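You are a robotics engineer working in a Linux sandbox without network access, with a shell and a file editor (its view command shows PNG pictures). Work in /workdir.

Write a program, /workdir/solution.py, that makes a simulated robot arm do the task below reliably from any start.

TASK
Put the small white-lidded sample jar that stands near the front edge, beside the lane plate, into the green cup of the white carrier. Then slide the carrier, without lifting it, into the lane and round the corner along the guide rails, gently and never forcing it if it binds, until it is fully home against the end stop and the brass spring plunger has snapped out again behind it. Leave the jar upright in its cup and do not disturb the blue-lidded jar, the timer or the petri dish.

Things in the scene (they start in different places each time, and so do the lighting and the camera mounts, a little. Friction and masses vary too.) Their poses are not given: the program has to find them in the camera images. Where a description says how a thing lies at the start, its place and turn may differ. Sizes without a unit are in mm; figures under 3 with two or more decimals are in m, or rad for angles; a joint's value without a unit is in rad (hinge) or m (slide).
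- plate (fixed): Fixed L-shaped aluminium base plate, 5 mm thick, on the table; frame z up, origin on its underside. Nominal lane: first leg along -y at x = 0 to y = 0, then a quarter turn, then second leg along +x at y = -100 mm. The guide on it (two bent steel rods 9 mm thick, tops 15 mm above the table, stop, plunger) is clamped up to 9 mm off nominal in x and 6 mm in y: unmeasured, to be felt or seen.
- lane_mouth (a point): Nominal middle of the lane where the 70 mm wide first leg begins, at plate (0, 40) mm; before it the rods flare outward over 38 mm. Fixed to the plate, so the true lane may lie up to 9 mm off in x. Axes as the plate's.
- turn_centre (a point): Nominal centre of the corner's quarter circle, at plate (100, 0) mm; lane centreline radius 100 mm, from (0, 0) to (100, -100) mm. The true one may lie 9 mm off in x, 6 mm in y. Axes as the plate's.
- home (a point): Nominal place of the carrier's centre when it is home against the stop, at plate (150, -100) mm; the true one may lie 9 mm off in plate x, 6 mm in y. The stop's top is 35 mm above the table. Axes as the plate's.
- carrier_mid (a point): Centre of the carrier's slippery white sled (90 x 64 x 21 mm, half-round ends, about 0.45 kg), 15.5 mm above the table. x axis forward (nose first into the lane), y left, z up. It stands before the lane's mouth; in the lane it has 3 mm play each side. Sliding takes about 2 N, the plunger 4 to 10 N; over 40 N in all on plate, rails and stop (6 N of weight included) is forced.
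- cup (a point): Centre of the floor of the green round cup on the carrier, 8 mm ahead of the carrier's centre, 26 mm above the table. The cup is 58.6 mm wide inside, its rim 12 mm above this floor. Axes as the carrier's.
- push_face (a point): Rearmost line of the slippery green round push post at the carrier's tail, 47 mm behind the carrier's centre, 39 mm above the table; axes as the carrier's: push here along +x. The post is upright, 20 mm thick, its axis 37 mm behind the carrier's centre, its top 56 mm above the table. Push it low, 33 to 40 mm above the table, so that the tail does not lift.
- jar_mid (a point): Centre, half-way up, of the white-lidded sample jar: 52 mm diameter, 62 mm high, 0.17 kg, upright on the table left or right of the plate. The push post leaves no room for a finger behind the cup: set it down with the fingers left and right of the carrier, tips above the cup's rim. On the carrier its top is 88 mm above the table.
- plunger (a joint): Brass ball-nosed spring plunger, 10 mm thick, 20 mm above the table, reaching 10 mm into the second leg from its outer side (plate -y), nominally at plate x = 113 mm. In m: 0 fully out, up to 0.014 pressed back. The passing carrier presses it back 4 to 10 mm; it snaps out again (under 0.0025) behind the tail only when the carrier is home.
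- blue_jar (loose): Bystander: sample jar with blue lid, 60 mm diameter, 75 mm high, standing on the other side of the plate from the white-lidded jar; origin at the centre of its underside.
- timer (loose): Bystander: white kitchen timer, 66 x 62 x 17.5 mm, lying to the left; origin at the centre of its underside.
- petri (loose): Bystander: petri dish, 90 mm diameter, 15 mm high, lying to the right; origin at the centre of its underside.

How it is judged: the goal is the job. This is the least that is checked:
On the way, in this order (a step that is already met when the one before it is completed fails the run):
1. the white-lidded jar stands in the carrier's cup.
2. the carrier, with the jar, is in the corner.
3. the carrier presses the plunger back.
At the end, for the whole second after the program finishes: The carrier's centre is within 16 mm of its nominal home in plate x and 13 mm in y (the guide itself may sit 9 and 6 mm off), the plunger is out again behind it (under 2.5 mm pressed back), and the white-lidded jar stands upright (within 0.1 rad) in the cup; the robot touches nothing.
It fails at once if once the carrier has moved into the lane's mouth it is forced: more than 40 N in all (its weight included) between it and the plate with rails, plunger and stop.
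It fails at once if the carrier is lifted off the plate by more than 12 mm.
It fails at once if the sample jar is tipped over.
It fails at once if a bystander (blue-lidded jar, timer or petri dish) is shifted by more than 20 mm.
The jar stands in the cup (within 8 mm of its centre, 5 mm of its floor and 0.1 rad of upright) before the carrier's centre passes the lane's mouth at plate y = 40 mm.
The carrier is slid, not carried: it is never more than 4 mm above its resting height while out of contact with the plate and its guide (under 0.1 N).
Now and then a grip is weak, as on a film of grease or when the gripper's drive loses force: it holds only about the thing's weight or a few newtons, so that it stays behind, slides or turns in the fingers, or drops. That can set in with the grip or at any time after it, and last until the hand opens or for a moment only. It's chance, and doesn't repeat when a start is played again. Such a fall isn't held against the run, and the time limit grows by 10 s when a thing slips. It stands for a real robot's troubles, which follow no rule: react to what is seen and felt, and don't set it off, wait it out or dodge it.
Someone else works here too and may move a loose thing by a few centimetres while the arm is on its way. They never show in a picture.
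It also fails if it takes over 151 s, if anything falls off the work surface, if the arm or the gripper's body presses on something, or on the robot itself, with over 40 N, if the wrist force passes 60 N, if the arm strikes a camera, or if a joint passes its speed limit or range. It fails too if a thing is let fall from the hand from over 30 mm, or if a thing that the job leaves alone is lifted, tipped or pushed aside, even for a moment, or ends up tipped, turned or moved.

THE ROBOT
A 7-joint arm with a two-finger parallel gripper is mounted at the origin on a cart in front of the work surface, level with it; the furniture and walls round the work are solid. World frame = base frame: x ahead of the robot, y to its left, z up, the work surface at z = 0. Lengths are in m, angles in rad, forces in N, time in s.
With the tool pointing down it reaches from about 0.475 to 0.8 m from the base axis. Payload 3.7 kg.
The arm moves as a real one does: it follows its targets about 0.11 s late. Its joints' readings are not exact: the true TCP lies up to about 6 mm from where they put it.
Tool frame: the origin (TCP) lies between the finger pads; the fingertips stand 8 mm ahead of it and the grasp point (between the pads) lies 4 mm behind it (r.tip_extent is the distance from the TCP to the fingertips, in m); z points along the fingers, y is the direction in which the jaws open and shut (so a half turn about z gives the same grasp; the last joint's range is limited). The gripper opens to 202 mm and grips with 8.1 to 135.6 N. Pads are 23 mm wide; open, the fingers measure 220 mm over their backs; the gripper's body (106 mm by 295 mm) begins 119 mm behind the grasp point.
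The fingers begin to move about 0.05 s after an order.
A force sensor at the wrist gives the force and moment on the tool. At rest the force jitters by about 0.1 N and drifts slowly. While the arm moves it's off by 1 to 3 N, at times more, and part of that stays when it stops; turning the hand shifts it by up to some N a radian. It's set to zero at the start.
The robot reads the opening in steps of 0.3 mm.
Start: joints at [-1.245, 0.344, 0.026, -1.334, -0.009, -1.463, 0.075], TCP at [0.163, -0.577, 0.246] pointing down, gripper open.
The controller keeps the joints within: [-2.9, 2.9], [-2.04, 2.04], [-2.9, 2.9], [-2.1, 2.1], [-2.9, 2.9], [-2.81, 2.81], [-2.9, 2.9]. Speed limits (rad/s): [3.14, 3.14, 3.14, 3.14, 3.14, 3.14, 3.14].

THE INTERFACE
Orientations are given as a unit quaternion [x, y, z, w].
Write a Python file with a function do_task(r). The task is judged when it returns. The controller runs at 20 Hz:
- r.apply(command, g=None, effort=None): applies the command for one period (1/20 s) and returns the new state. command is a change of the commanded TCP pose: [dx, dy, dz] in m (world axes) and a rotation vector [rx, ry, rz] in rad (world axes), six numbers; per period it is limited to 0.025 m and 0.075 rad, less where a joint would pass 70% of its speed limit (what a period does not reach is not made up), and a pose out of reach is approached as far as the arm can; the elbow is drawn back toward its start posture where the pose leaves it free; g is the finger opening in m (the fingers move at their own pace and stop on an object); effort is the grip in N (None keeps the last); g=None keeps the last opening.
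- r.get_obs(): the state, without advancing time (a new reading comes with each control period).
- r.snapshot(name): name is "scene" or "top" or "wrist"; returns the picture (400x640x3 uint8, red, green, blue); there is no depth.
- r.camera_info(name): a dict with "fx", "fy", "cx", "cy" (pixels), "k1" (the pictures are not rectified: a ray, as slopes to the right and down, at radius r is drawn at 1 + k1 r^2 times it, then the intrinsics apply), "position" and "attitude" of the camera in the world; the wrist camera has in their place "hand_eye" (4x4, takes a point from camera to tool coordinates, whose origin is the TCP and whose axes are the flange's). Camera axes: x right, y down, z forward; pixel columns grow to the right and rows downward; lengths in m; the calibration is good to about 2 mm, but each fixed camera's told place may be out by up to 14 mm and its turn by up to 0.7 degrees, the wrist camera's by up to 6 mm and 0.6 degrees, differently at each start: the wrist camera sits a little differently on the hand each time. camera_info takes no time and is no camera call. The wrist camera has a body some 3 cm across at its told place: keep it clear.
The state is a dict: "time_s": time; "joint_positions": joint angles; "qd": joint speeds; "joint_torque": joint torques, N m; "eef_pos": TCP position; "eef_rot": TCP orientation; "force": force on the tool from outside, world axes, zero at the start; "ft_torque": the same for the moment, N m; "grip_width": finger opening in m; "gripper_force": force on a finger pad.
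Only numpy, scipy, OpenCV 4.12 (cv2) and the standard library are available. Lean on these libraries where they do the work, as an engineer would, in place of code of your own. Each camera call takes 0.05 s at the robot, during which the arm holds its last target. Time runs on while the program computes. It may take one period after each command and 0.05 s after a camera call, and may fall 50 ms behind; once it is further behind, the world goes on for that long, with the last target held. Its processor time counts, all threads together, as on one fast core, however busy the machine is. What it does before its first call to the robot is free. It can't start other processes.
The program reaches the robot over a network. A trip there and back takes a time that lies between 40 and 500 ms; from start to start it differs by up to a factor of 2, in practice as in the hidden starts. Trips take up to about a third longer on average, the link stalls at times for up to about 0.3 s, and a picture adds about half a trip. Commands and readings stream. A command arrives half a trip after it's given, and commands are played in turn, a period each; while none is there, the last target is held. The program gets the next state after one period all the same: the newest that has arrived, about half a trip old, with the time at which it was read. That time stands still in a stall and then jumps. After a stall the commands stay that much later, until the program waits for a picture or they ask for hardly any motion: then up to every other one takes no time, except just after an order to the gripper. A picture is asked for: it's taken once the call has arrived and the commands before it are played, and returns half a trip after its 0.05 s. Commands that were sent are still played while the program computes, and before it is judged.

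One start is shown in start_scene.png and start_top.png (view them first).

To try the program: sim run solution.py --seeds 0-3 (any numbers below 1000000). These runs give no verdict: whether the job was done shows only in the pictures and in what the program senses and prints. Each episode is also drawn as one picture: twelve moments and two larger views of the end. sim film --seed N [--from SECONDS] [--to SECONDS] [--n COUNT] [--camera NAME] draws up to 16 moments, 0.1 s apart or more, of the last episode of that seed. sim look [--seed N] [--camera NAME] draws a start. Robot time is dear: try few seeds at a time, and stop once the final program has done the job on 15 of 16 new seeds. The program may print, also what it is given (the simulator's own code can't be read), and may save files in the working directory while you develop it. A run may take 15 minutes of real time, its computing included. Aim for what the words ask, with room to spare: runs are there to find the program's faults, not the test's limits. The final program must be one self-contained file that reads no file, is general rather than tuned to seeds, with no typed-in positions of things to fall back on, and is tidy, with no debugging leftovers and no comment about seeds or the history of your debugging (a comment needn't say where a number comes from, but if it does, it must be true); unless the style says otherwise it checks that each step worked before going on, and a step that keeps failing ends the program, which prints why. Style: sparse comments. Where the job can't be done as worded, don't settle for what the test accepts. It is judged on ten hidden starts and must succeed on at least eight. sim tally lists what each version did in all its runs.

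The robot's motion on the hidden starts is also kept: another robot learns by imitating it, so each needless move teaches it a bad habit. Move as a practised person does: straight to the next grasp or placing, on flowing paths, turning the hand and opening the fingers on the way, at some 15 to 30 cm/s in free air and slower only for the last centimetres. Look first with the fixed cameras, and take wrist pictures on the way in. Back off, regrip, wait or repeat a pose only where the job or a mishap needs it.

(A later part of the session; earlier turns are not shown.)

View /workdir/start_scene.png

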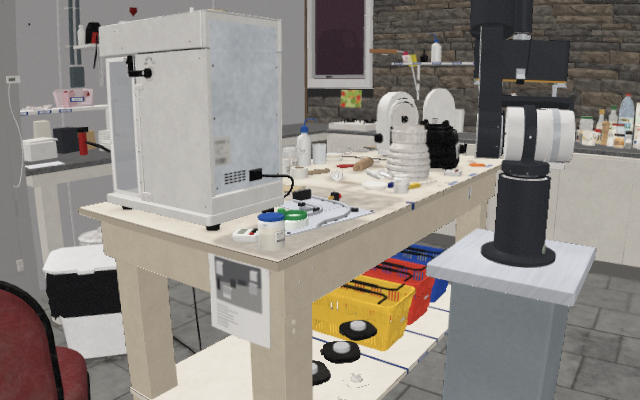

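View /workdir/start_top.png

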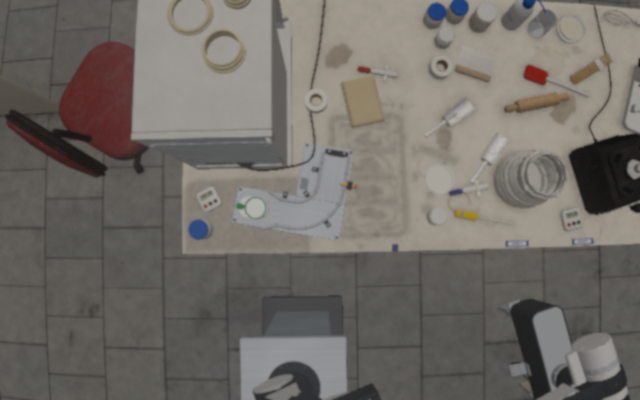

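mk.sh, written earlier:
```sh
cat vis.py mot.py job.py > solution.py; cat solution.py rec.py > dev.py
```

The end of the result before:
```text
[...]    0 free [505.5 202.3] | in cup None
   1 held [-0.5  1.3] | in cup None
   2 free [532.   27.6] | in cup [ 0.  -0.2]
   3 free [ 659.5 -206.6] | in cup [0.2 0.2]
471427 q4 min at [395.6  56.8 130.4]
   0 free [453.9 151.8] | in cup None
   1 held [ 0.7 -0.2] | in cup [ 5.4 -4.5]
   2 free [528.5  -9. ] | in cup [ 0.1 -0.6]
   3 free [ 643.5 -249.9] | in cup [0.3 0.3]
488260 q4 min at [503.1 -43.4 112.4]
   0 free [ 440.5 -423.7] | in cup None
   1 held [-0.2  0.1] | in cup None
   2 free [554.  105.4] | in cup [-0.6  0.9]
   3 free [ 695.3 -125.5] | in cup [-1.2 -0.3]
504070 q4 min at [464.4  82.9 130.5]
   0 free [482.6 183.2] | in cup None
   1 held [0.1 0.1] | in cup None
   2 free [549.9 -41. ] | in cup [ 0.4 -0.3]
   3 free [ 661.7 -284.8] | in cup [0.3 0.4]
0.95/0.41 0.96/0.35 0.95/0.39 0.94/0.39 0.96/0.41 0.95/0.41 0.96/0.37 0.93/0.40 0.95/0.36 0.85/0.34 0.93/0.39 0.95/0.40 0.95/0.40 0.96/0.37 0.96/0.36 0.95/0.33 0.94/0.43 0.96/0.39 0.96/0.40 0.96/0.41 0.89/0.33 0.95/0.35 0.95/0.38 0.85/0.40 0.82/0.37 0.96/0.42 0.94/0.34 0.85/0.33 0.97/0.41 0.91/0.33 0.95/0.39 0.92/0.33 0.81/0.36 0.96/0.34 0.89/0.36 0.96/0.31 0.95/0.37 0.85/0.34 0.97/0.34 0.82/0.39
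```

```bash
cd /workdir; python3 - <<'E'
from lv import *
for k,t,j in ((507309,4.0,(.505,.202)),(481456,2.3,(.502,-.416)),(490285,2.5,(.55,-.316)),(488260,2.1,(.44,-.424))):
    D,L=pickle.load(open('d/r%s.pkl'%k,'rb')); o=min((l[3] for l in L),key=lambda o:abs(o['time_s']-t)); print(np.linalg.norm(o['eef_pos']-[*j,.03]),D[1][3]['time_s'])
s=open('job.py').read()
s=s.replace("        self.aside = np.array([self.jar[0], self.arm.pos[1] + 0.15, 0.19])\n","        self.aside = self.arm.pos, self.arm.rot\n")
s=s.replace("self.arm.move([self.aside, self.camera_over(rough)], self.along_carrier, OPEN)","self.arm.move(round_base(self.arm.pos, self.camera_over(rough)), self.along_carrier, OPEN)")
s=s.replace("arm.move([self.above_hand(self.aside[2]), self.aside * [0.7, 1.3, 1]])","arm.move(round_base(arm.pos, self.aside[0]), self.aside[1])")
s=s.replace("arm.move([self.camera_over(jar, HOVER_HEIGHT + self.jar[2])])","arm.move(round_base(arm.pos, self.camera_over(jar, CLEAR_HEIGHT)), self.along_carrier)")
s=s.replace("def ease(",'''def round_base(start, goal):
    """Control points of an arc from start to goal that keeps its distance from the robot's base."""
    ends = flat(np.array([start, goal]))
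    middle = unit(ends).mean(0)
    radius = np.linalg.norm(ends, axis=1).mean()
    return [radius * middle / (middle @ middle) + (start + goal) / 2 * UP, goal]


def ease(''')
a=s.index("            if np.linalg.norm(flat(arm.pos - self.cup)) < 0.05"); b=s.index("            self.find_jar()\n        raise")
s=s[:a]+'''            at_cup = np.linalg.norm(flat(arm.pos - self.cup)) < 0.07
            if at_cup and self.shows_jar_in_cup(self.measure_lane()):
                return
            arm.move([self.above_hand(CLEAR_HEIGHT), self.viewpoint(self.jar, CLEAR_HEIGHT)])
            if at_cup and self.shows_jar_in_cup(self.measure_lane()):
                return
            print("the jar is not in the cup: picking it up again")
'''+s[b:]
a=s.index("    def in_cup"); b=s.index("    def measure_lane")
s=s[:a]+'''    def shows_jar_in_cup(self, view):
        jar = fit_jar(view, self.cup, 0.02)
        return jar is not None and np.linalg.norm(jar - self.cup) < 0.005

'''+s[b:]
s=s.replace("self.in_cup(fit_jar(view, self.cup, 0.02))","self.shows_jar_in_cup(view)").replace("0.125","CLEAR_HEIGHT").replace("GRASP_HEIGHT, HOVER_HEIGHT = 0.046, 0.112","GRASP_HEIGHT, HOVER_HEIGHT, CLEAR_HEIGHT = 0.046, 0.112, 0.125")
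s=s.replace("""        arm.move([grasp + 0.055 * UP, grasp + 0.015 * UP, grasp], self.along_carrier, land=0.08)""","""        to_post = np.linalg.norm(flat(self.jar - self.carrier.to_world([-POST_BEHIND, 0, 0])))
        opening = np.clip(2 * (to_post - 0.04), JAR_WIDTH + 0.016, OPEN)
        arm.move([grasp + 0.055 * UP, grasp + 0.015 * UP, grasp], self.along_carrier, opening, land=0.08)""")
s=s.replace("0.45, 0.425, 0.16","0.45, 0.415, 0.16")
open('job.py','w').write(s)
s=open('rec.py').read()
s=s.replace("in_cup","shows_jar_in_cup").replace("def _in(s,j):\n","def _in(s,v):\n    j=fit_jar(v,s.cup,.02)\n").replace("_ic(s,j)","_ic(s,v)")
open('rec.py','w').write(s)
E
sh mk.sh; sim run dev.py --seeds 103;  sim run dev.py --seeds 105-109
```

```text
0.25280115956082 5.6167
0.24020756183990943 3.7583
0.20434436273772624 3.7
0.24562046224040338 3.6083
seed 103: ran (28.22 s, 0.36 s of it while the program computed)
  peaks (forces smoothed over 0.04 s; joint_speed as a share of its limit): {'wrist_N': 7.87, 'joint_speed': 0.22}; upsets: ['sample_jar was moved 18 mm at 2.3 s']
  printed:
      jar-cup [0.1 1.2 0. ] table z -0.1 lean 0.06 [ 0.494 -0.021  0.026]
      jar-cup [-1.2  1.3 -0. ] table z 0.8 lean 0.06 [ 0.667 -0.233  0.027]
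    done: jar in the cup, carrier 0.1 mm from home, plunger 0.8 mm back
    log 481456
    pinchFz [-0.8  1.   1.9] Fjar 4.5 Fpinch 4.1 Fpush 9.1 pad 3.7 q4 -1.99 shares [98, 82, 92, 77, 64, 84, 74]
seed 103 drawn, picture: /workdir/pics/film_15_103.png
1 run
seed 105: ran (25.76 s, 0.28 s of it while the program computed)
  peaks (forces smoothed over 0.04 s; joint_speed as a share of its limit): {'wrist_N': 20.57, 'joint_speed': 0.26}; upsets: ['sample_jar was moved 29 mm at 2.3 s']
  printed:
      jar-cup [ 1.2  0.8 -0. ] table z 0.7 lean 0.16 [ 0.533 -0.021  0.027]
      jar-cup [ 0.5  0.6 -0. ] table z 0.5 lean 0.16 [ 0.667 -0.247  0.027]
    done: jar in the cup, carrier 0.1 mm from home, plunger 0.6 mm back
    log 490285
    pinchFz [-1.2  4.   7.3] Fjar 21.7 Fpinch 9.4 Fpush 8.9 pad 3.6 q4 -2.00 shares [100, 86, 59, 84, 78, 86, 77]
seed 106: ran (27.6 s, 0.23 s of it while the program computed)
  peaks (forces smoothed over 0.04 s; joint_speed as a share of its limit): {'wrist_N': 8.48, 'joint_speed': 0.25}
  printed:
      jar-cup [ 1.1 -0.6  0. ] table z 1.9 lean 0.13 [0.523 0.003 0.028]
      jar-cup [-0.3  1.1 -0. ] table z 0.0 lean 0.13 [ 0.633 -0.228  0.026]
    done: jar in the cup, carrier -0.7 mm from home, plunger 1.6 mm back
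    log 462855
    pinchFz [-1.7  0.4  5.4] Fjar 4.3 Fpinch 7.4 Fpush 9.1 pad 3.8 q4 -2.05 shares [100, 82, 79, 82, 65, 82, 75]
seed 107: ran (27.18 s, 0.34 s of it while the program computed)
  peaks (forces smoothed over 0.04 s; joint_speed as a share of its limit): {'wrist_N': 9.01, 'joint_speed': 0.21}
  printed:
      jar-cup [-0.5 -1.  -0. ] table z 0.4 lean 0.00 [0.469 0.044 0.026]
      jar-cup [ 1.7 -0.8 -0. ] table z 0.0 lean 0.00 [ 0.625 -0.177  0.026]
    done: jar in the cup, carrier -0.3 mm from home, plunger 0.6 mm back
    log 470391
    pinchFz [0.3 6.6 8.2] Fjar 4.3 Fpinch 10.5 Fpush 7.6 pad 3.2 q4 -2.03 shares [92, 76, 79, 73, 53, 81, 72]
seed 108: ran (27.07 s, 0.33 s of it while the program computed)
  peaks (forces smoothed over 0.04 s; joint_speed as a share of its limit): {'wrist_N': 9.9, 'joint_speed': 0.22}; upsets: ['sample_jar was moved 27 mm at 3.7 s']
  printed:
      jar-cup [ 0.1 -0.   0. ] table z -0.9 lean 0.08 [0.547 0.073 0.025]
      jar-cup [ 0.2  0.1 -0. ] table z -1.8 lean 0.08 [ 0.669 -0.165  0.024]
    done: jar in the cup, carrier -0.1 mm from home, plunger 0.6 mm back
    log 481192
    pinchFz [1.3 6.5 8.9] Fjar 5.3 Fpinch 10.5 Fpush 8.2 pad 3.5 q4 -2.08 shares [95, 78, 78, 76, 64, 81, 80]
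seed 109: ran (33.14 s, 0.17 s of it while the program computed)
  peaks (forces smoothed over 0.04 s; joint_speed as a share of its limit): {'wrist_N': 10.44, 'joint_speed': 0.23}
  printed:
    the jar is not in the cup: picking it up again
      jar-cup [1.2 0.1 0. ] table z 0.7 lean 0.12 [ 0.519 -0.054  0.027]
      jar-cup [-1.   1.3  0. ] table z -0.1 lean 0.12 [ 0.648 -0.289  0.026]
    done: jar in the cup, carrier -0.3 mm from home, plunger 0.6 mm back
    log 478868
    pinchFz [0.7 6.6 8.3] Fjar 6.7 Fpinch 10.4 Fpush 8.1 pad 3.7 q4 -1.99 shares [98, 77, 77, 76, 67, 85, 76]
seed 105 drawn, picture: /workdir/pics/film_20_105.png
seed 106 drawn, picture: /workdir/pics/film_20_106.png
seed 107 drawn, picture: /workdir/pics/film_20_107.png
seed 108 drawn, picture: /workdir/pics/film_20_108.png
seed 109 drawn, picture: /workdir/pics/film_20_109.png
5 run
```

```bash
cd /workdir; python3 show.py 490285 5 12 3 | cut -c1-62; python3 show.py 478868 7 13 4 | cut -c1-62; python3 t7.py 481192 490285; python3 - <<'E'
from lv import *
out=[]
for k in (462855,490285,481456,470391,481192,478868):
    V,L=views(k); v,o=V[-1]; c=spot_carrier(v,o['eef_pos']*[1,1,0],.11,.11)
    v1,o1=V[-2]; g,_=fit_guide(v1,spot_guide(v1,spot_carrier(v1,o1['eef_pos']*[1,1,0],.11,.11)),o1['eef_pos']); g,v=fit_guide(v,g,o['eef_pos'])
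    im=np.zeros((300,640,3),np.uint8); im[:len(v.image)]=v.image
    z=cv2.resize(im[130:270,210:360,::-1],None,fx=4,fy=4,interpolation=cv2.INTER_CUBIC)
    cv2.circle(z,((v.project(g.to_world(PLUNGER_TIP))-[210,130]+.5)*4).astype(int),2,(0,0,255),-1); out.append(z)
cv2.imwrite('m.png',np.vstack([np.hstack(out[:3]),np.hstack(out[3:])]))
E
```

View /workdir/m.png

```text
5.04  [ 549.1 -315.7   50.2] [-1.6  0.4 -1.2] 111.9 0.0 q4 -1.
5.19  [ 549.4 -315.8   45.8] [-0.8 -0.2 -0. ] 111.9 0.0 q4 -1.
5.34  [ 549.3 -315.7   45.6] [-1.4 -0.4 -0.1] 99.0 0.0 q4 -1.7
5.49  [ 549.9 -316.    45.9] [-1.4 -0.4  0.3] 68.9 0.0 q4 -1.7
5.64  [ 550.1 -316.2   46. ] [-1.4 -0.3  0.6] 51.1 13.0 q4 -1.
5.79  [ 550.2 -316.2   46. ] [-2.7  0.3  2.1] 51.1 13.0 q4 -1.
5.94  [ 550.1 -316.2   46. ] [-2.5  0.2  2.4] 51.1 13.0 q4 -1.
6.09  [ 550.1 -316.2   46. ] [-2.1  0.1  2.8] 51.1 13.0 q4 -1.
6.24  [ 549.9 -316.    46.2] [-1.2 -0.5 -1.3] 51.1 13.0 q4 -1.
6.39  [ 548.7 -315.    51.9] [-1.6  0.5 -4.9] 50.8 13.0 q4 -1.
6.54  [ 549.  -313.2   72.5] [-1.4 -1.9 -2.5] 50.8 13.0 q4 -1.
6.69  [ 549.6 -304.9   97.6] [-0.4 -3.   1.3] 50.8 13.0 q4 -1.
6.84  [ 549.1 -287.3  111.1] [-1.1 -2.3  0.6] 50.8 13.0 q4 -1.
6.99  [ 544.6 -259.4  112. ] [ 1.5 -1.5 -0.8] 50.8 13.0 q4 -1.
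7.14  [ 540.4 -221.5  111.3] [ 0.2 -2.1 -1.3] 50.8 13.0 q4 -1.
7.29  [ 535.9 -180.2  111.1] [ 0.1 -1.8 -2.8] 50.8 13.0 q4 -1.
7.44  [ 531.9 -138.4  111.1] [-0.5 -1.5  1. ] 50.8 13.0 q4 -1.
7.59  [527.9 -96.8 111.1] [-2.1 -0.7 -0.4] 50.8 13.0 q4 -1.91
7.74  [524.  -56.  111.1] [-0.4  1.3 -2.8] 50.8 13.0 q4 -1.94
7.89  [520.8 -22.7 111.1] [-0.2  2.1 -2.5] 50.8 13.0 q4 -1.95
8.04  [519.   -2.7 111.2] [-0.6  1.1 -0.8] 50.8 13.0 q4 -1.96
8.83  [520.1   4.7 111.8] [-1.  -0.2 -1.9] 50.8 13.0 q4 -1.95
8.98  [520.1   4.7 111.8] [-1.2 -0.2 -1.9] 50.8 13.0 q4 -1.95
9.13  [520.1   4.9 111.7] [-1.1 -0.  -2. ] 50.8 13.0 q4 -1.95
9.28  [521.    3.4 111.6] [-2.2  1.  -1.9] 50.8 13.0 q4 -1.95
9.43  [525.9  -5.6 110.9] [ 0.7  2.2 -1.9] 50.8 13.0 q4 -1.94
9.58  [532.9 -17.8 106.7] [-0.1 -1.9 -1.7] 50.8 13.0 q4 -1.93
9.73  [534.4 -20.8  96.4] [-0.5 -0.2 -0.6] 50.8 13.0 q4 -1.93
9.88  [532.4 -20.6  86.6] [-1.2 -0.4 -2.4] 50.8 13.0 q4 -1.95
10.03  [533.  -20.4  82.9] [-0.3  0.1 -1.8] 50.8 13.0 q4 -1.95
10.18  [533.4 -20.3  79.4] [-1.3 -0.4 -1.7] 50.8 13.0 q4 -1.95
10.33  [533.5 -20.5  76. ] [-4.7 -2.  14.5] 50.8 13.1 q4 -1.95
10.48  [534.4 -20.8  75.2] [-7.6 -0.2 19.7] 50.8 13.1 q4 -1.95
10.63  [534.3 -20.8  74.7] [-7.   0.  20.5] 50.8 13.1 q4 -1.95
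11.41  [533.1 -20.2  72.1] [-1.1 -0.2  0.2] 111.9 0.0 q4 -1.95
11.56  [533.2 -20.2  72.2] [-1.1 -0.5 -0. ] 111.9 0.0 q4 -1.95
11.71  [533.2 -20.2  72.2] [-1.2 -0.4 -0. ] 111.9 0.0 q4 -1.95
11.86  [533.3 -20.1  72.4] [-0.8 -0.7 -0.1] 111.9 0.0 q4 -1.95
7.00  [478.5 231.9  64.6] [ 0.5 -0.2 -0.1] 111.9 0.0 q4 -1.95
7.19  [477.8 231.8  49.3] [-1.5 -0.4 -0.7] 111.9 0.0 q4 -1.97
7.39  [478.  231.4  45.6] [ 0.  -0.8  0.1] 111.1 0.0 q4 -1.97
7.59  [478.4 232.   46. ] [ 0.1 -0.5  0.5] 75.8 0.0 q4 -1.96
7.80  [478.5 232.1  46. ] [-0.3 -0.9  1.3] 50.8 13.0 q4 -1.96
7.99  [478.5 232.1  46. ] [-0.1 -1.   0.8] 50.8 13.0 q4 -1.96
8.19  [478.6 232.1  45.9] [ 0.1 -1.3  1.3] 50.8 13.0 q4 -1.95
8.39  [478.5 232.2  46.1] [-0.3 -0.9 -1.1] 50.8 13.0 q4 -1.95
8.59  [477.6 231.8  54.3] [ 0.9 -0.7 -4. ] 50.5 13.0 q4 -1.94
8.79  [478.7 227.8  84.9] [ 0.2 -0.2 -0.5] 12.1 0.0 q4 -1.90
8.99  [480.2 211.  109.2] [-0.8  1.2  1.3] 0.6 0.0 q4 -1.89
9.20  [479.9 177.1 112.3] [ 2.3 -6.   1.8] 2.0 0.0 q4 -1.90
9.39  [479.8 170.1 111.6] [ 0.4 -0.6 -0. ] 36.7 0.0 q4 -1.91
9.59  [480.4 171.1 112.7] [ 0.8 -0.9 -0.9] 78.4 0.0 q4 -1.91
9.79  [474.4 180.8 119.7] [ 1.6 -2.5  1.1] 110.5 0.0 q4 -1.90
10.00  [457.5 211.2 125. ] [-0.3  0.3  0.9] 111.9 0.0 q4 -1.90
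10.82  [443.2 231.8 124.9] [ 0.4 -0.5  0.1] 111.9 0.0 q4 -1.91
11.02  [443.1 232.1 124.9] [ 0.4 -0.2  0.1] 111.9 0.0 q4 -1.91
11.22  [443.1 232.3 124.8] [ 0.3 -0.5  0.2] 111.9 0.0 q4 -1.91
11.42  [446.7 231.9 121.6] [-1.  -0.8  0.5] 111.9 0.0 q4 -1.90
11.62  [466.7 231.9 105.4] [ 1.4 -2.   0.9] 111.9 0.0 q4 -1.89
11.82  [479.8 231.2  79.6] [ 1.4  0.  -0.2] 111.9 0.0 q4 -1.89
12.02  [478.3 229.6  56.8] [ 0.2 -0.6 -0.8] 111.9 0.0 q4 -1.92
12.22  [478.5 230.1  46.5] [ 0.1 -0.6 -0.5] 111.9 0.0 q4 -1.93
12.42  [478.5 230.2  45.8] [-0.  -0.6  0.4] 95.9 0.0 q4 -1.93
12.62  [478.6 230.3  45.9] [ 0.2 -0.6  0.3] 54.8 0.0 q4 -1.93
12.82  [478.7 230.4  45.9] [-1.  -1.2  2.2] 51.1 13.0 q4 -1.93
481192 q4 min at [436.5 123.1  46.5]
   0 free [436.8 122.9] | in cup None
   1 held [ 0.1 -0.4] | in cup [ 5.6 -5.5]
   2 free [541.5  76.2] | in cup [ 0.4 -0.2]
   3 free [ 671.  -166.7] | in cup [-0.1  0.5]
490285 q4 min at [525.9 -59.   26.5]
   0 free [ 549.9 -316.3] | in cup None
   1 held [0.7 0.3] | in cup None
   2 free None | in cup [1.1 0.8]
   3 free None | in cup [0.5 0.7]
```

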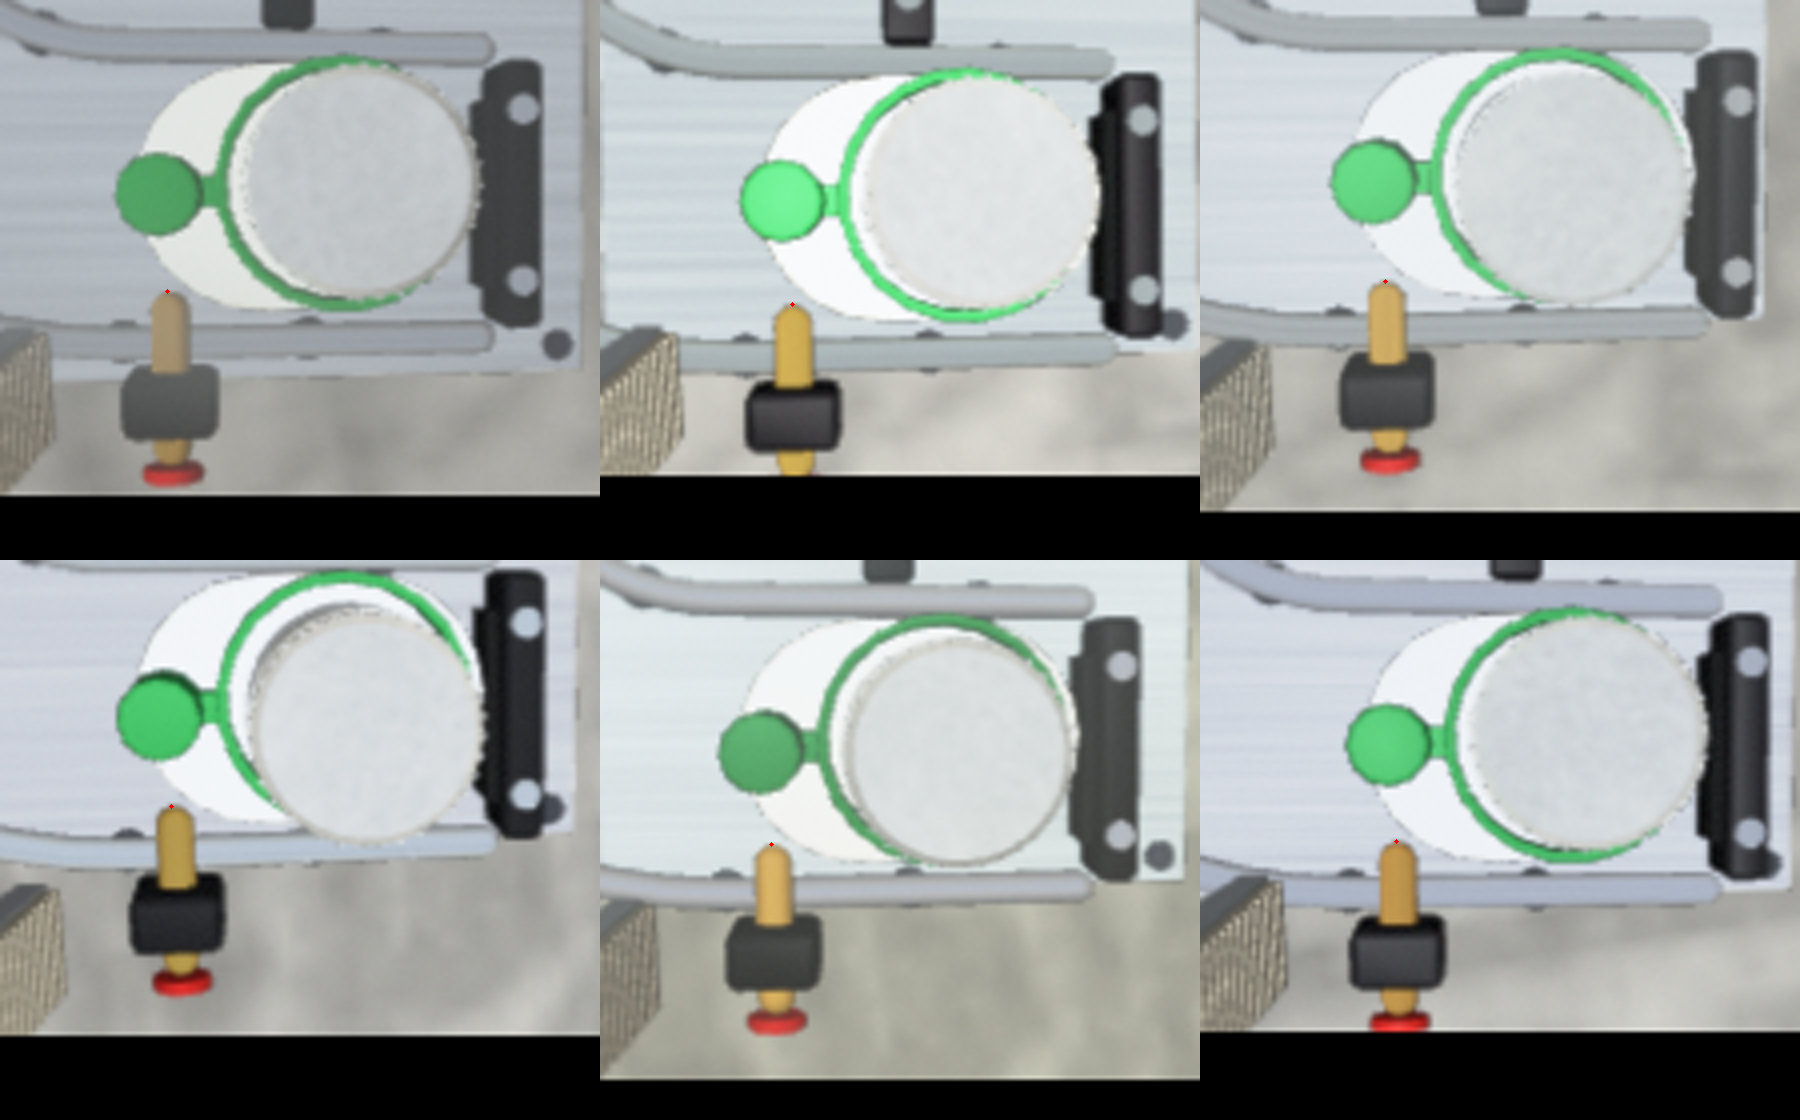

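```bash
cd /workdir; python3 - <<'E'
from lv import *
import vis
ls=vis.least_squares
def f(*a,**k):
    r=ls(*a,**k)
    if 'bounds' in k: print('   r=%.2f'%(r.x[2]*1e3),end='')
    return r
vis.least_squares=f
out=[]
for k in (490285,481456,462855):
    V,L=views(k)
    for i,(v,o) in enumerate(V[:3]):
        p=o['eef_pos']; fit_jar(v,p-.046*UP if i else v.pos*[1,1,0],.02 if i else .08)
        if i:
          im=np.zeros((300,640,3),np.uint8); im[:len(v.image)]=v.image; out.append(cv2.resize(im[170:270,240:360,::-1],None,fx=5,fy=5,interpolation=cv2.INTER_CUBIC))
    v1,o1=V[1]; g,_=fit_guide(v1,spot_guide(v1,spot_carrier(v1,o1['eef_pos']*[1,1,0],.11,.11)),o1['eef_pos'])
    print([ (lambda g:g and g.origin*1e3)(fit_guide(v,g,o['eef_pos'])[0]) for v,o in V])
cv2.imwrite('m.png',np.vstack([np.hstack(out[::2]),np.hstack(out[1::2])]))
V,L=views(490285)
for p,g,m,o in L:
    if 10.1<o['time_s']<10.7: print(o['eef_pos']*1e3,o['force'],o['ft_torque']*1e3)
E
```

View /workdir/m.png

```text
   r=24.41   r=23.70   r=23.89[array([ 517.2, -136.6,   -0.7]), array([ 518.7, -137.5,    0.3]), array([ 518.6, -137.7,    0.8]), array([ 517.2, -137.7,    0.5])]
   r=23.95   r=24.06   r=23.59[array([ 505.6, -139.3,   -0.5]), array([ 506. , -141. ,   -0.5]), array([ 505.7, -140.8,   -0.2]), array([ 505.5, -141. ,    0.7])]
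   r=23.75   r=23.65   r=22.93[array([ 497.3, -104.6,   -1.9]), array([ 496. , -104.6,    0.1]), array([ 496. , -104.1,    1.5]), array([ 495.1, -103.3,    0. ])]
[533.3 -20.3  80.6] [-1.4 -0.  -1.4] [ 92.1 445.7 -49.8]
[533.4 -20.3  79.4] [-1.3 -0.4 -1.7] [ 90.7 447.9 -41.3]
[533.3 -20.2  78.2] [-1.3 -0.7 -1.5] [ 69.5 456.2 -45.2]
[533.3 -20.2  76.9] [-0.7 -0.3 -1.2] [ 83.  466.8 -44.1]
[533.5 -20.5  76. ] [-4.7 -2.  14.5] [-162.7  888.4  -81.8]
[533.8 -20.8  75.8] [-7.4  0.5 20. ] [ 284.5 1233.8   -3.6]
[534.2 -20.8  75.5] [-7.3  0.7 19.5] [  22.7 1308.5  -63.4]
[534.4 -20.8  75.2] [-7.6 -0.2 19.7] [  48.5 1303.5  -60.9]
[534.5 -20.8  75. ] [-7.1  0.5 20.3] [ 177.  1275.7  -20.7]
[534.4 -20.8  74.9] [-6.8  0.4 20.1] [  99.5 1163.3  -42.2]
[534.3 -20.8  74.7] [-7.   0.  20.5] [ 104.3 1133.2  -28.3]
[534.3 -20.8  74.7] [-6.7  0.3 19.8] [ 116.8 1029.1  -18.4]
```

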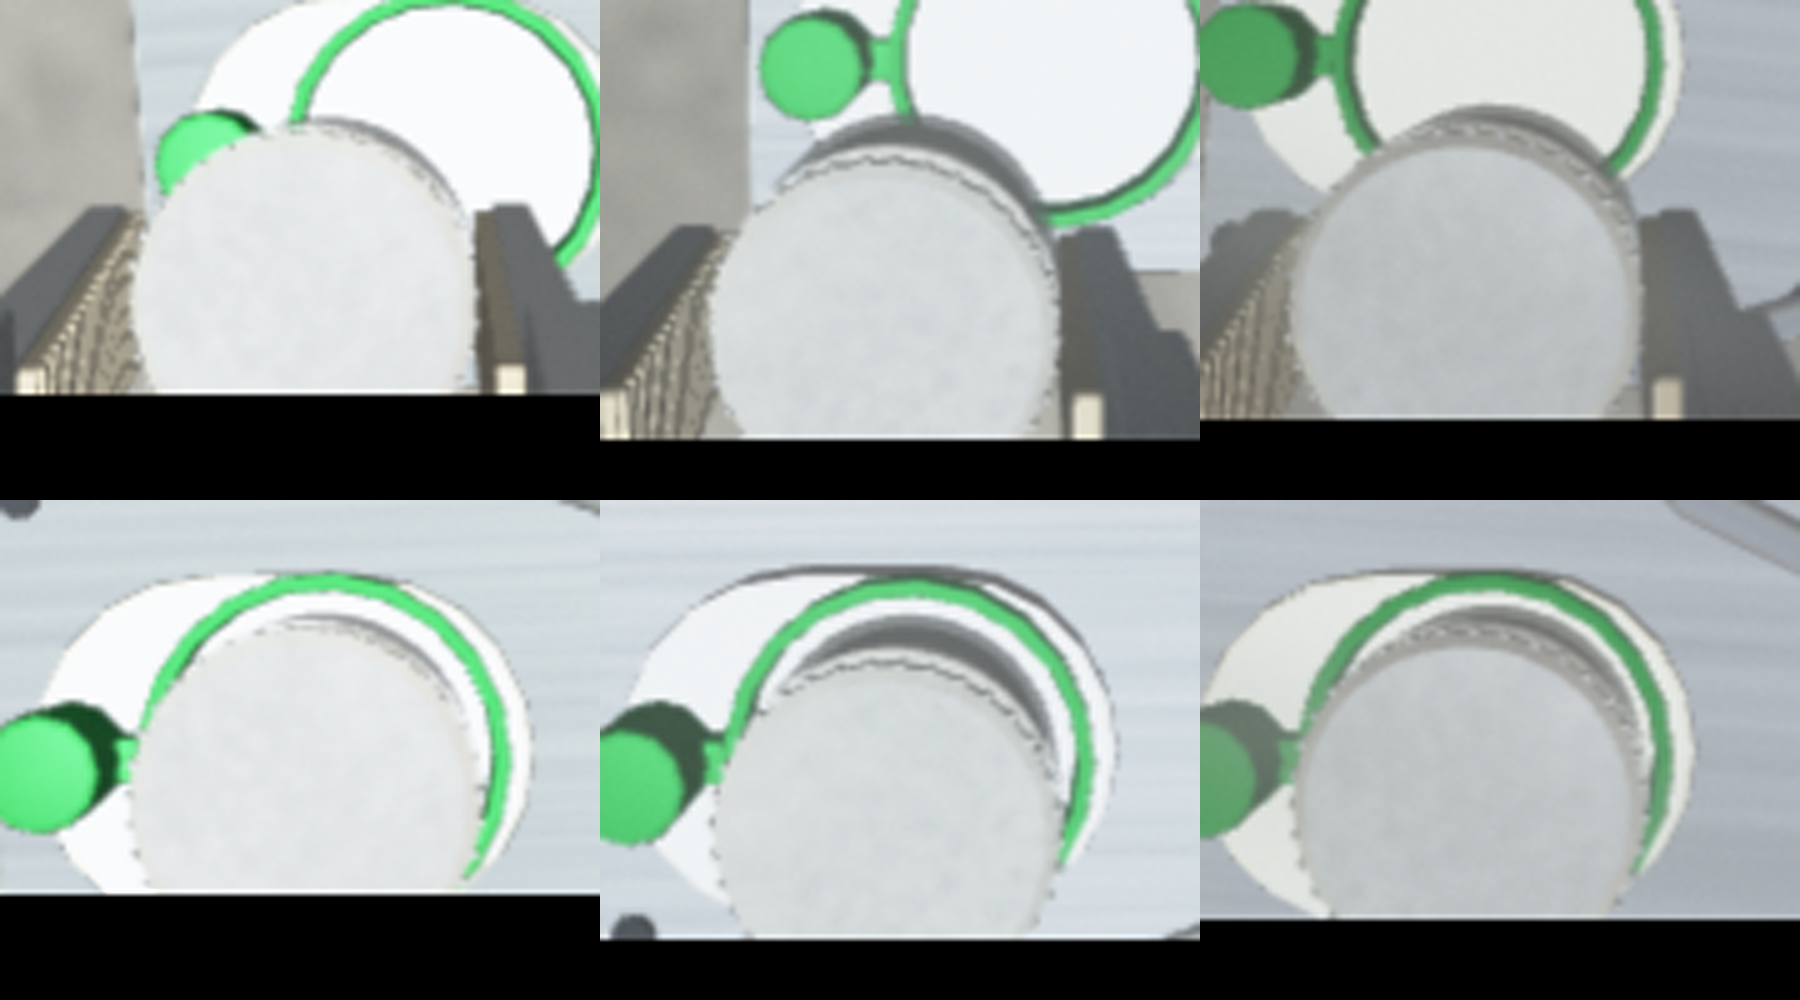

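```bash
cd /workdir; python3 - <<'E'
s=open('vis.py').read()
s=s.replace("""    brass = (colour[..., 2] < 0.7 * colour[..., 0]).any(0)
    return depths[brass.argmax()] if brass.any() else np.inf""","""    warmth = (colour[..., 0] - colour[..., 2]).max(0)
    brass = warmth > warmth.min() + 0.4 * np.ptp(warmth)
    return depths[brass.argmax()] if np.ptp(warmth) > 20 else np.inf""")
open('vis.py','w').write(s)
s=open('job.py').read()
s=s.replace("return height() < 0.004","return height() < 0.009").replace("flat(jar - view.pos)) < (","flat(self.camera_over(jar) - arm.pos)) < (")
a=s.index("        # Leaning toward"); b=s.index("    @property\n    def cup")
s=s[:a]+'''        self.choose_lean()

    def choose_lean(self):
        """Leaning toward the robot, as far as its reach allows, keeps the wrist camera off the cabinet."""
        nearest = min(np.linalg.norm(self.cup) - 0.05, np.linalg.norm(self.jar) - 0.02)
        self.lean = np.clip((nearest - WRIST_MIN_REACH) / WRIST_LENGTH, 0, MAX_LEAN)

'''+s[b:]
s=s.replace("""flat(self.jar - rough), self.carrier.yaw)
""","""flat(self.jar - rough), self.carrier.yaw)
        self.choose_lean()
""")
open('job.py','w').write(s)
E
sh mk.sh
cat dev.py - > f1.py <<'E'
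_n={'j':0,'h':0,'s':0}
_fj=fit_jar
def fit_jar(*a):
    _n['j']+=1
    return None if _n['j']<3 else _fj(*a)
_jh=Job.jar_in_hand
def _h(s,v):
    _n['h']+=1
    return _jh(s,v)+(_n['h']==1)*np.array([.008,0,0])
Job.jar_in_hand=_h
_sp=Job.slide_pose
def _p(j,s,st):
    global BIND_FORCE
    BIND_FORCE=15
    if _n['s']<2 and s>(-.07,.11)[_n['s']]: _n['s']+=1; BIND_FORCE=0
    return _sp(j,s,st)
Job.slide_pose=_p
E
cat dev.py - > f2.py <<'E'
_st=Arm.step; _n=[0]
def _s(a,p,r,opening=None,effort=None):
    if _n[0]<4 and abs(a.state['grip_width']-.051)<.002 and p[2]>.1 and p[1]>-.14:
        _n[0]+=1; opening=.06 if _n[0]<4 else 0.
    _st(a,p,r,opening,effort)
Arm.step=_s
E
sim run f1.py --seeds 21; sim run f2.py --seeds 26
```

```text
seed 21: stopped at 3.99 s: the arm or the gripper's body pressed on something with over 40 N (gripper body/arm wrist3 on sample_mixer_c5) (3.99 s, 0.07 s of it while the program computed)
  peaks (forces smoothed over 0.04 s; joint_speed as a share of its limit): {'wrist_N': 44.22, 'joint_speed': 0.29}
seed 21 drawn, picture: /workdir/pics/film_21_21.png
1 run
seed 26: ran (14.87 s, 0.17 s of it while the program computed)
  peaks (forces smoothed over 0.04 s; joint_speed as a share of its limit): {'wrist_N': 5.57, 'joint_speed': 0.21}
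  printed:
    the jar is not in the cup: picking it up again
    stopped: no upright white-lidded jar is to be seen
    log 469626
    pinchFz 0 Fjar 6.4 Fpinch 0.4 Fpush 2.8 pad 0.0 q4 -1.98 shares [100]
seed 26 drawn, picture: /workdir/pics/film_22_26.png
1 run
```

View /workdir/pics/film_21_21.png

View /workdir/pics/film_22_26.png

```bash
cd /workdir; ls -t d | head -3; python3 show.py 469626 5.5 10 3 | cut -c1-60
```

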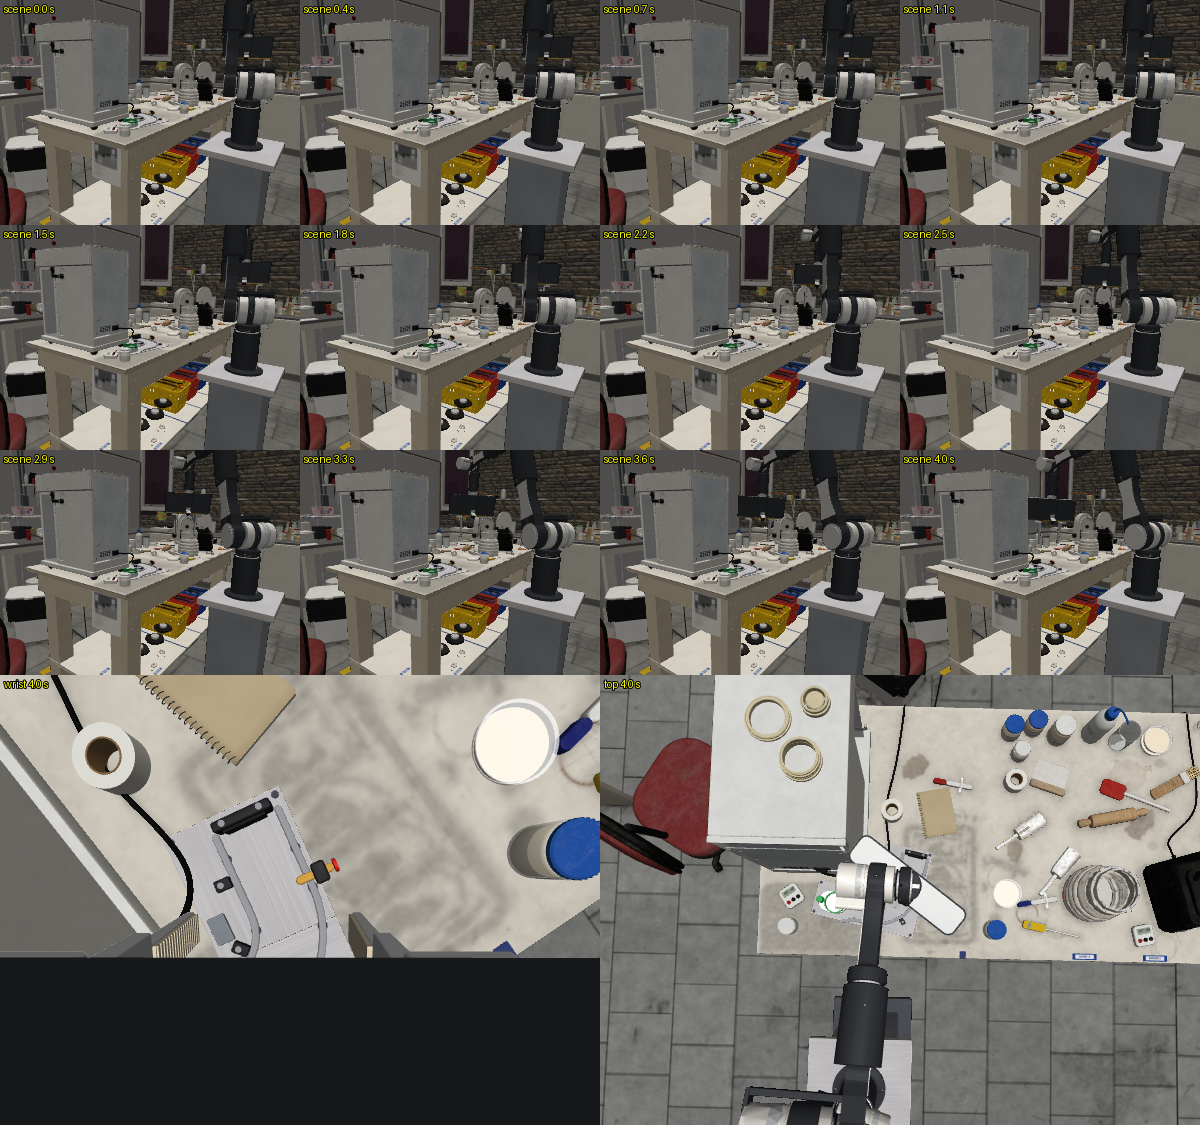

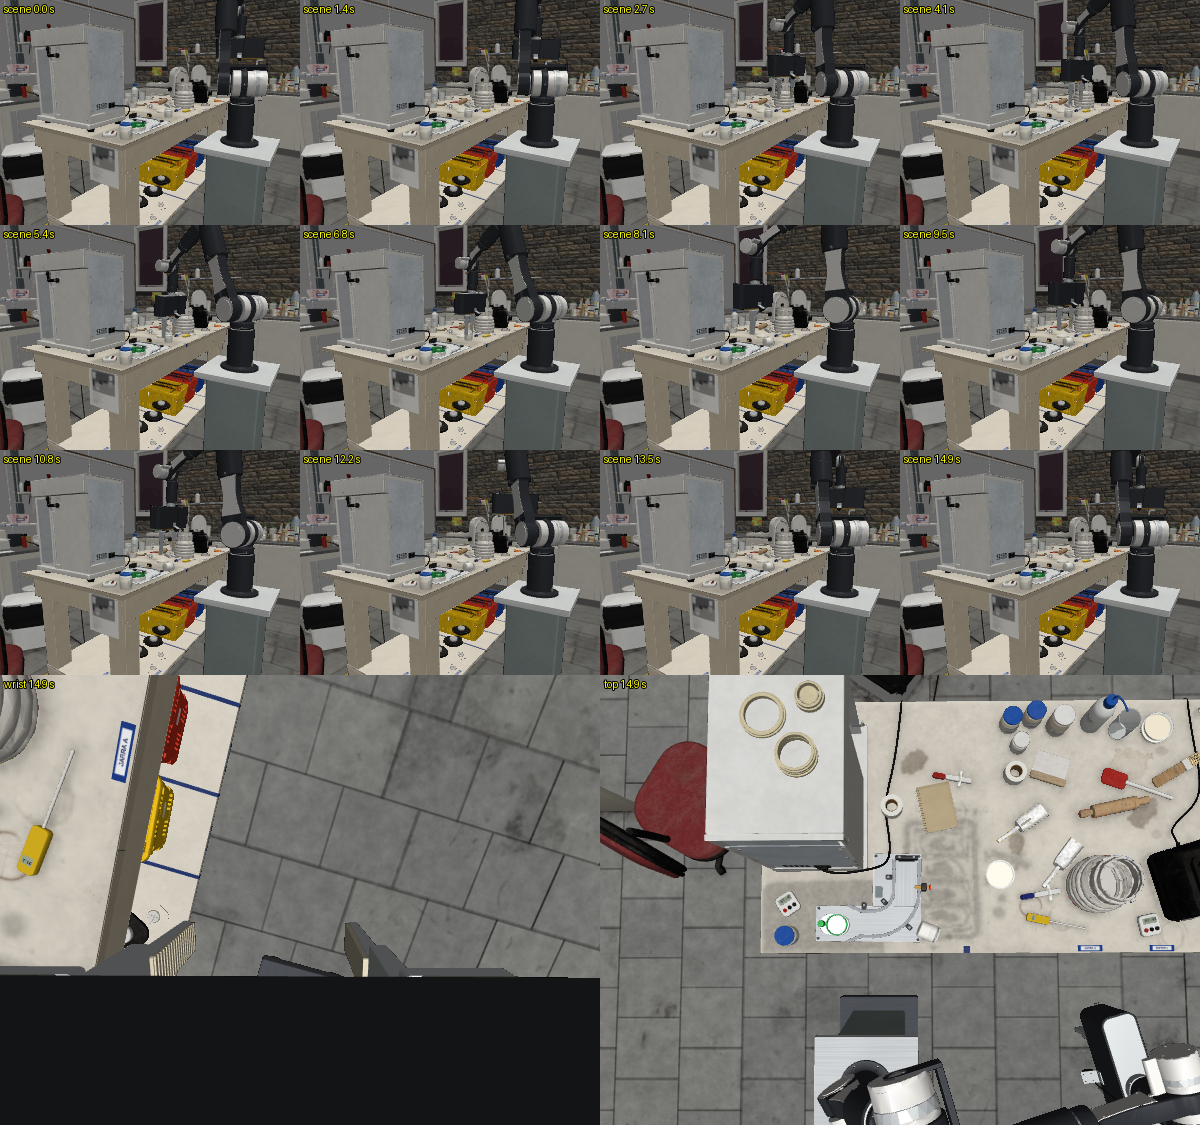

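```text
r469626.pkl
r478868.pkl
r462855.pkl
5.53  [ 522.6 -292.    45.7] [-0.3  0.3  0.2] 111.9 0.0 q4 -
5.67  [ 522.7 -292.1   45.6] [-0.3  0.3  0. ] 89.3 0.0 q4 -1
5.83  [ 523.1 -292.3   45.9] [0.2 0.1 0.1] 58.3 0.0 q4 -1.74
5.97  [ 523.3 -292.4   45.9] [-0.3  0.4  0.4] 51.1 13.0 q4 -
6.12  [ 523.4 -292.4   45.9] [-1.2  0.6  1.6] 51.1 13.0 q4 -
6.28  [ 523.4 -292.4   45.9] [-1.5  0.7  2.4] 51.1 13.0 q4 -
6.42  [ 523.4 -292.4   45.9] [-1.2  0.6  2.2] 51.1 13.0 q4 -
6.58  [ 523.3 -292.2   46.2] [-0.2  0.3 -1.8] 51.1 13.0 q4 -
6.72  [ 522.1 -291.2   52.2] [-1.1  0.5 -3.8] 51.1 13.0 q4 -
6.88  [ 522.2 -289.1   72.7] [-0.9  0.2 -3.9] 51.1 13.0 q4 -
7.03  [ 521.8 -279.6   97. ] [ 1.2 -3.  -0.3] 51.1 13.0 q4 -
7.17  [ 519.3 -260.4  110.6] [ 0.7 -1.4  0.8] 51.1 13.0 q4 -
7.33  [ 512.3 -229.3  112.2] [-0.1 -2.9 -2.7] 51.1 13.0 q4 -
7.47  [ 504.6 -189.8  111.6] [-1.  -0.7 -2.3] 51.1 13.0 q4 -
7.62  [ 497.1 -148.5  111.5] [-1.8 -1.3  0.8] 55.4 0.0 q4 -1
7.78  [ 490.1 -107.3  111.7] [ 0.4  1.  -1.5] 55.4 0.0 q4 -1
7.92  [482.9 -66.  111.7] [-0.1  0.8 -1.8] 27.3 0.0 q4 -1.94
8.07  [475.6 -24.8 111.7] [2.  0.7 0.9] 2.3 0.0 q4 -1.97
8.22  [470.4   2.7 111.4] [-1.3  3.3  0.2] 13.8 0.0 q4 -1.98
8.38  [471.    2.5 112.1] [-0.4  0.6 -0.1] 43.9 0.0 q4 -1.98
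8.53  [472.3   1.1 112.8] [-0.3  0.7 -0.9] 75.5 0.0 q4 -1.97
8.68  [472.1  -4.5 116.1] [-0.2  2.8 -0.1] 105.9 0.0 q4 -1.9
8.82  [470.4 -23.6 120.1] [ 0.9  2.1 -1.2] 111.6 0.0 q4 -1.9
8.97  [467.6 -56.5 123.5] [1.4 1.5 0.9] 111.9 0.0 q4 -1.95
9.12  [464.2 -93.1 125. ] [-0.   0.1 -0.1] 111.9 0.0 q4 -1.9
9.28  [ 461.8 -118.8  125.4] [-0.5 -2.2 -1.5] 111.9 0.0 q4 -
```

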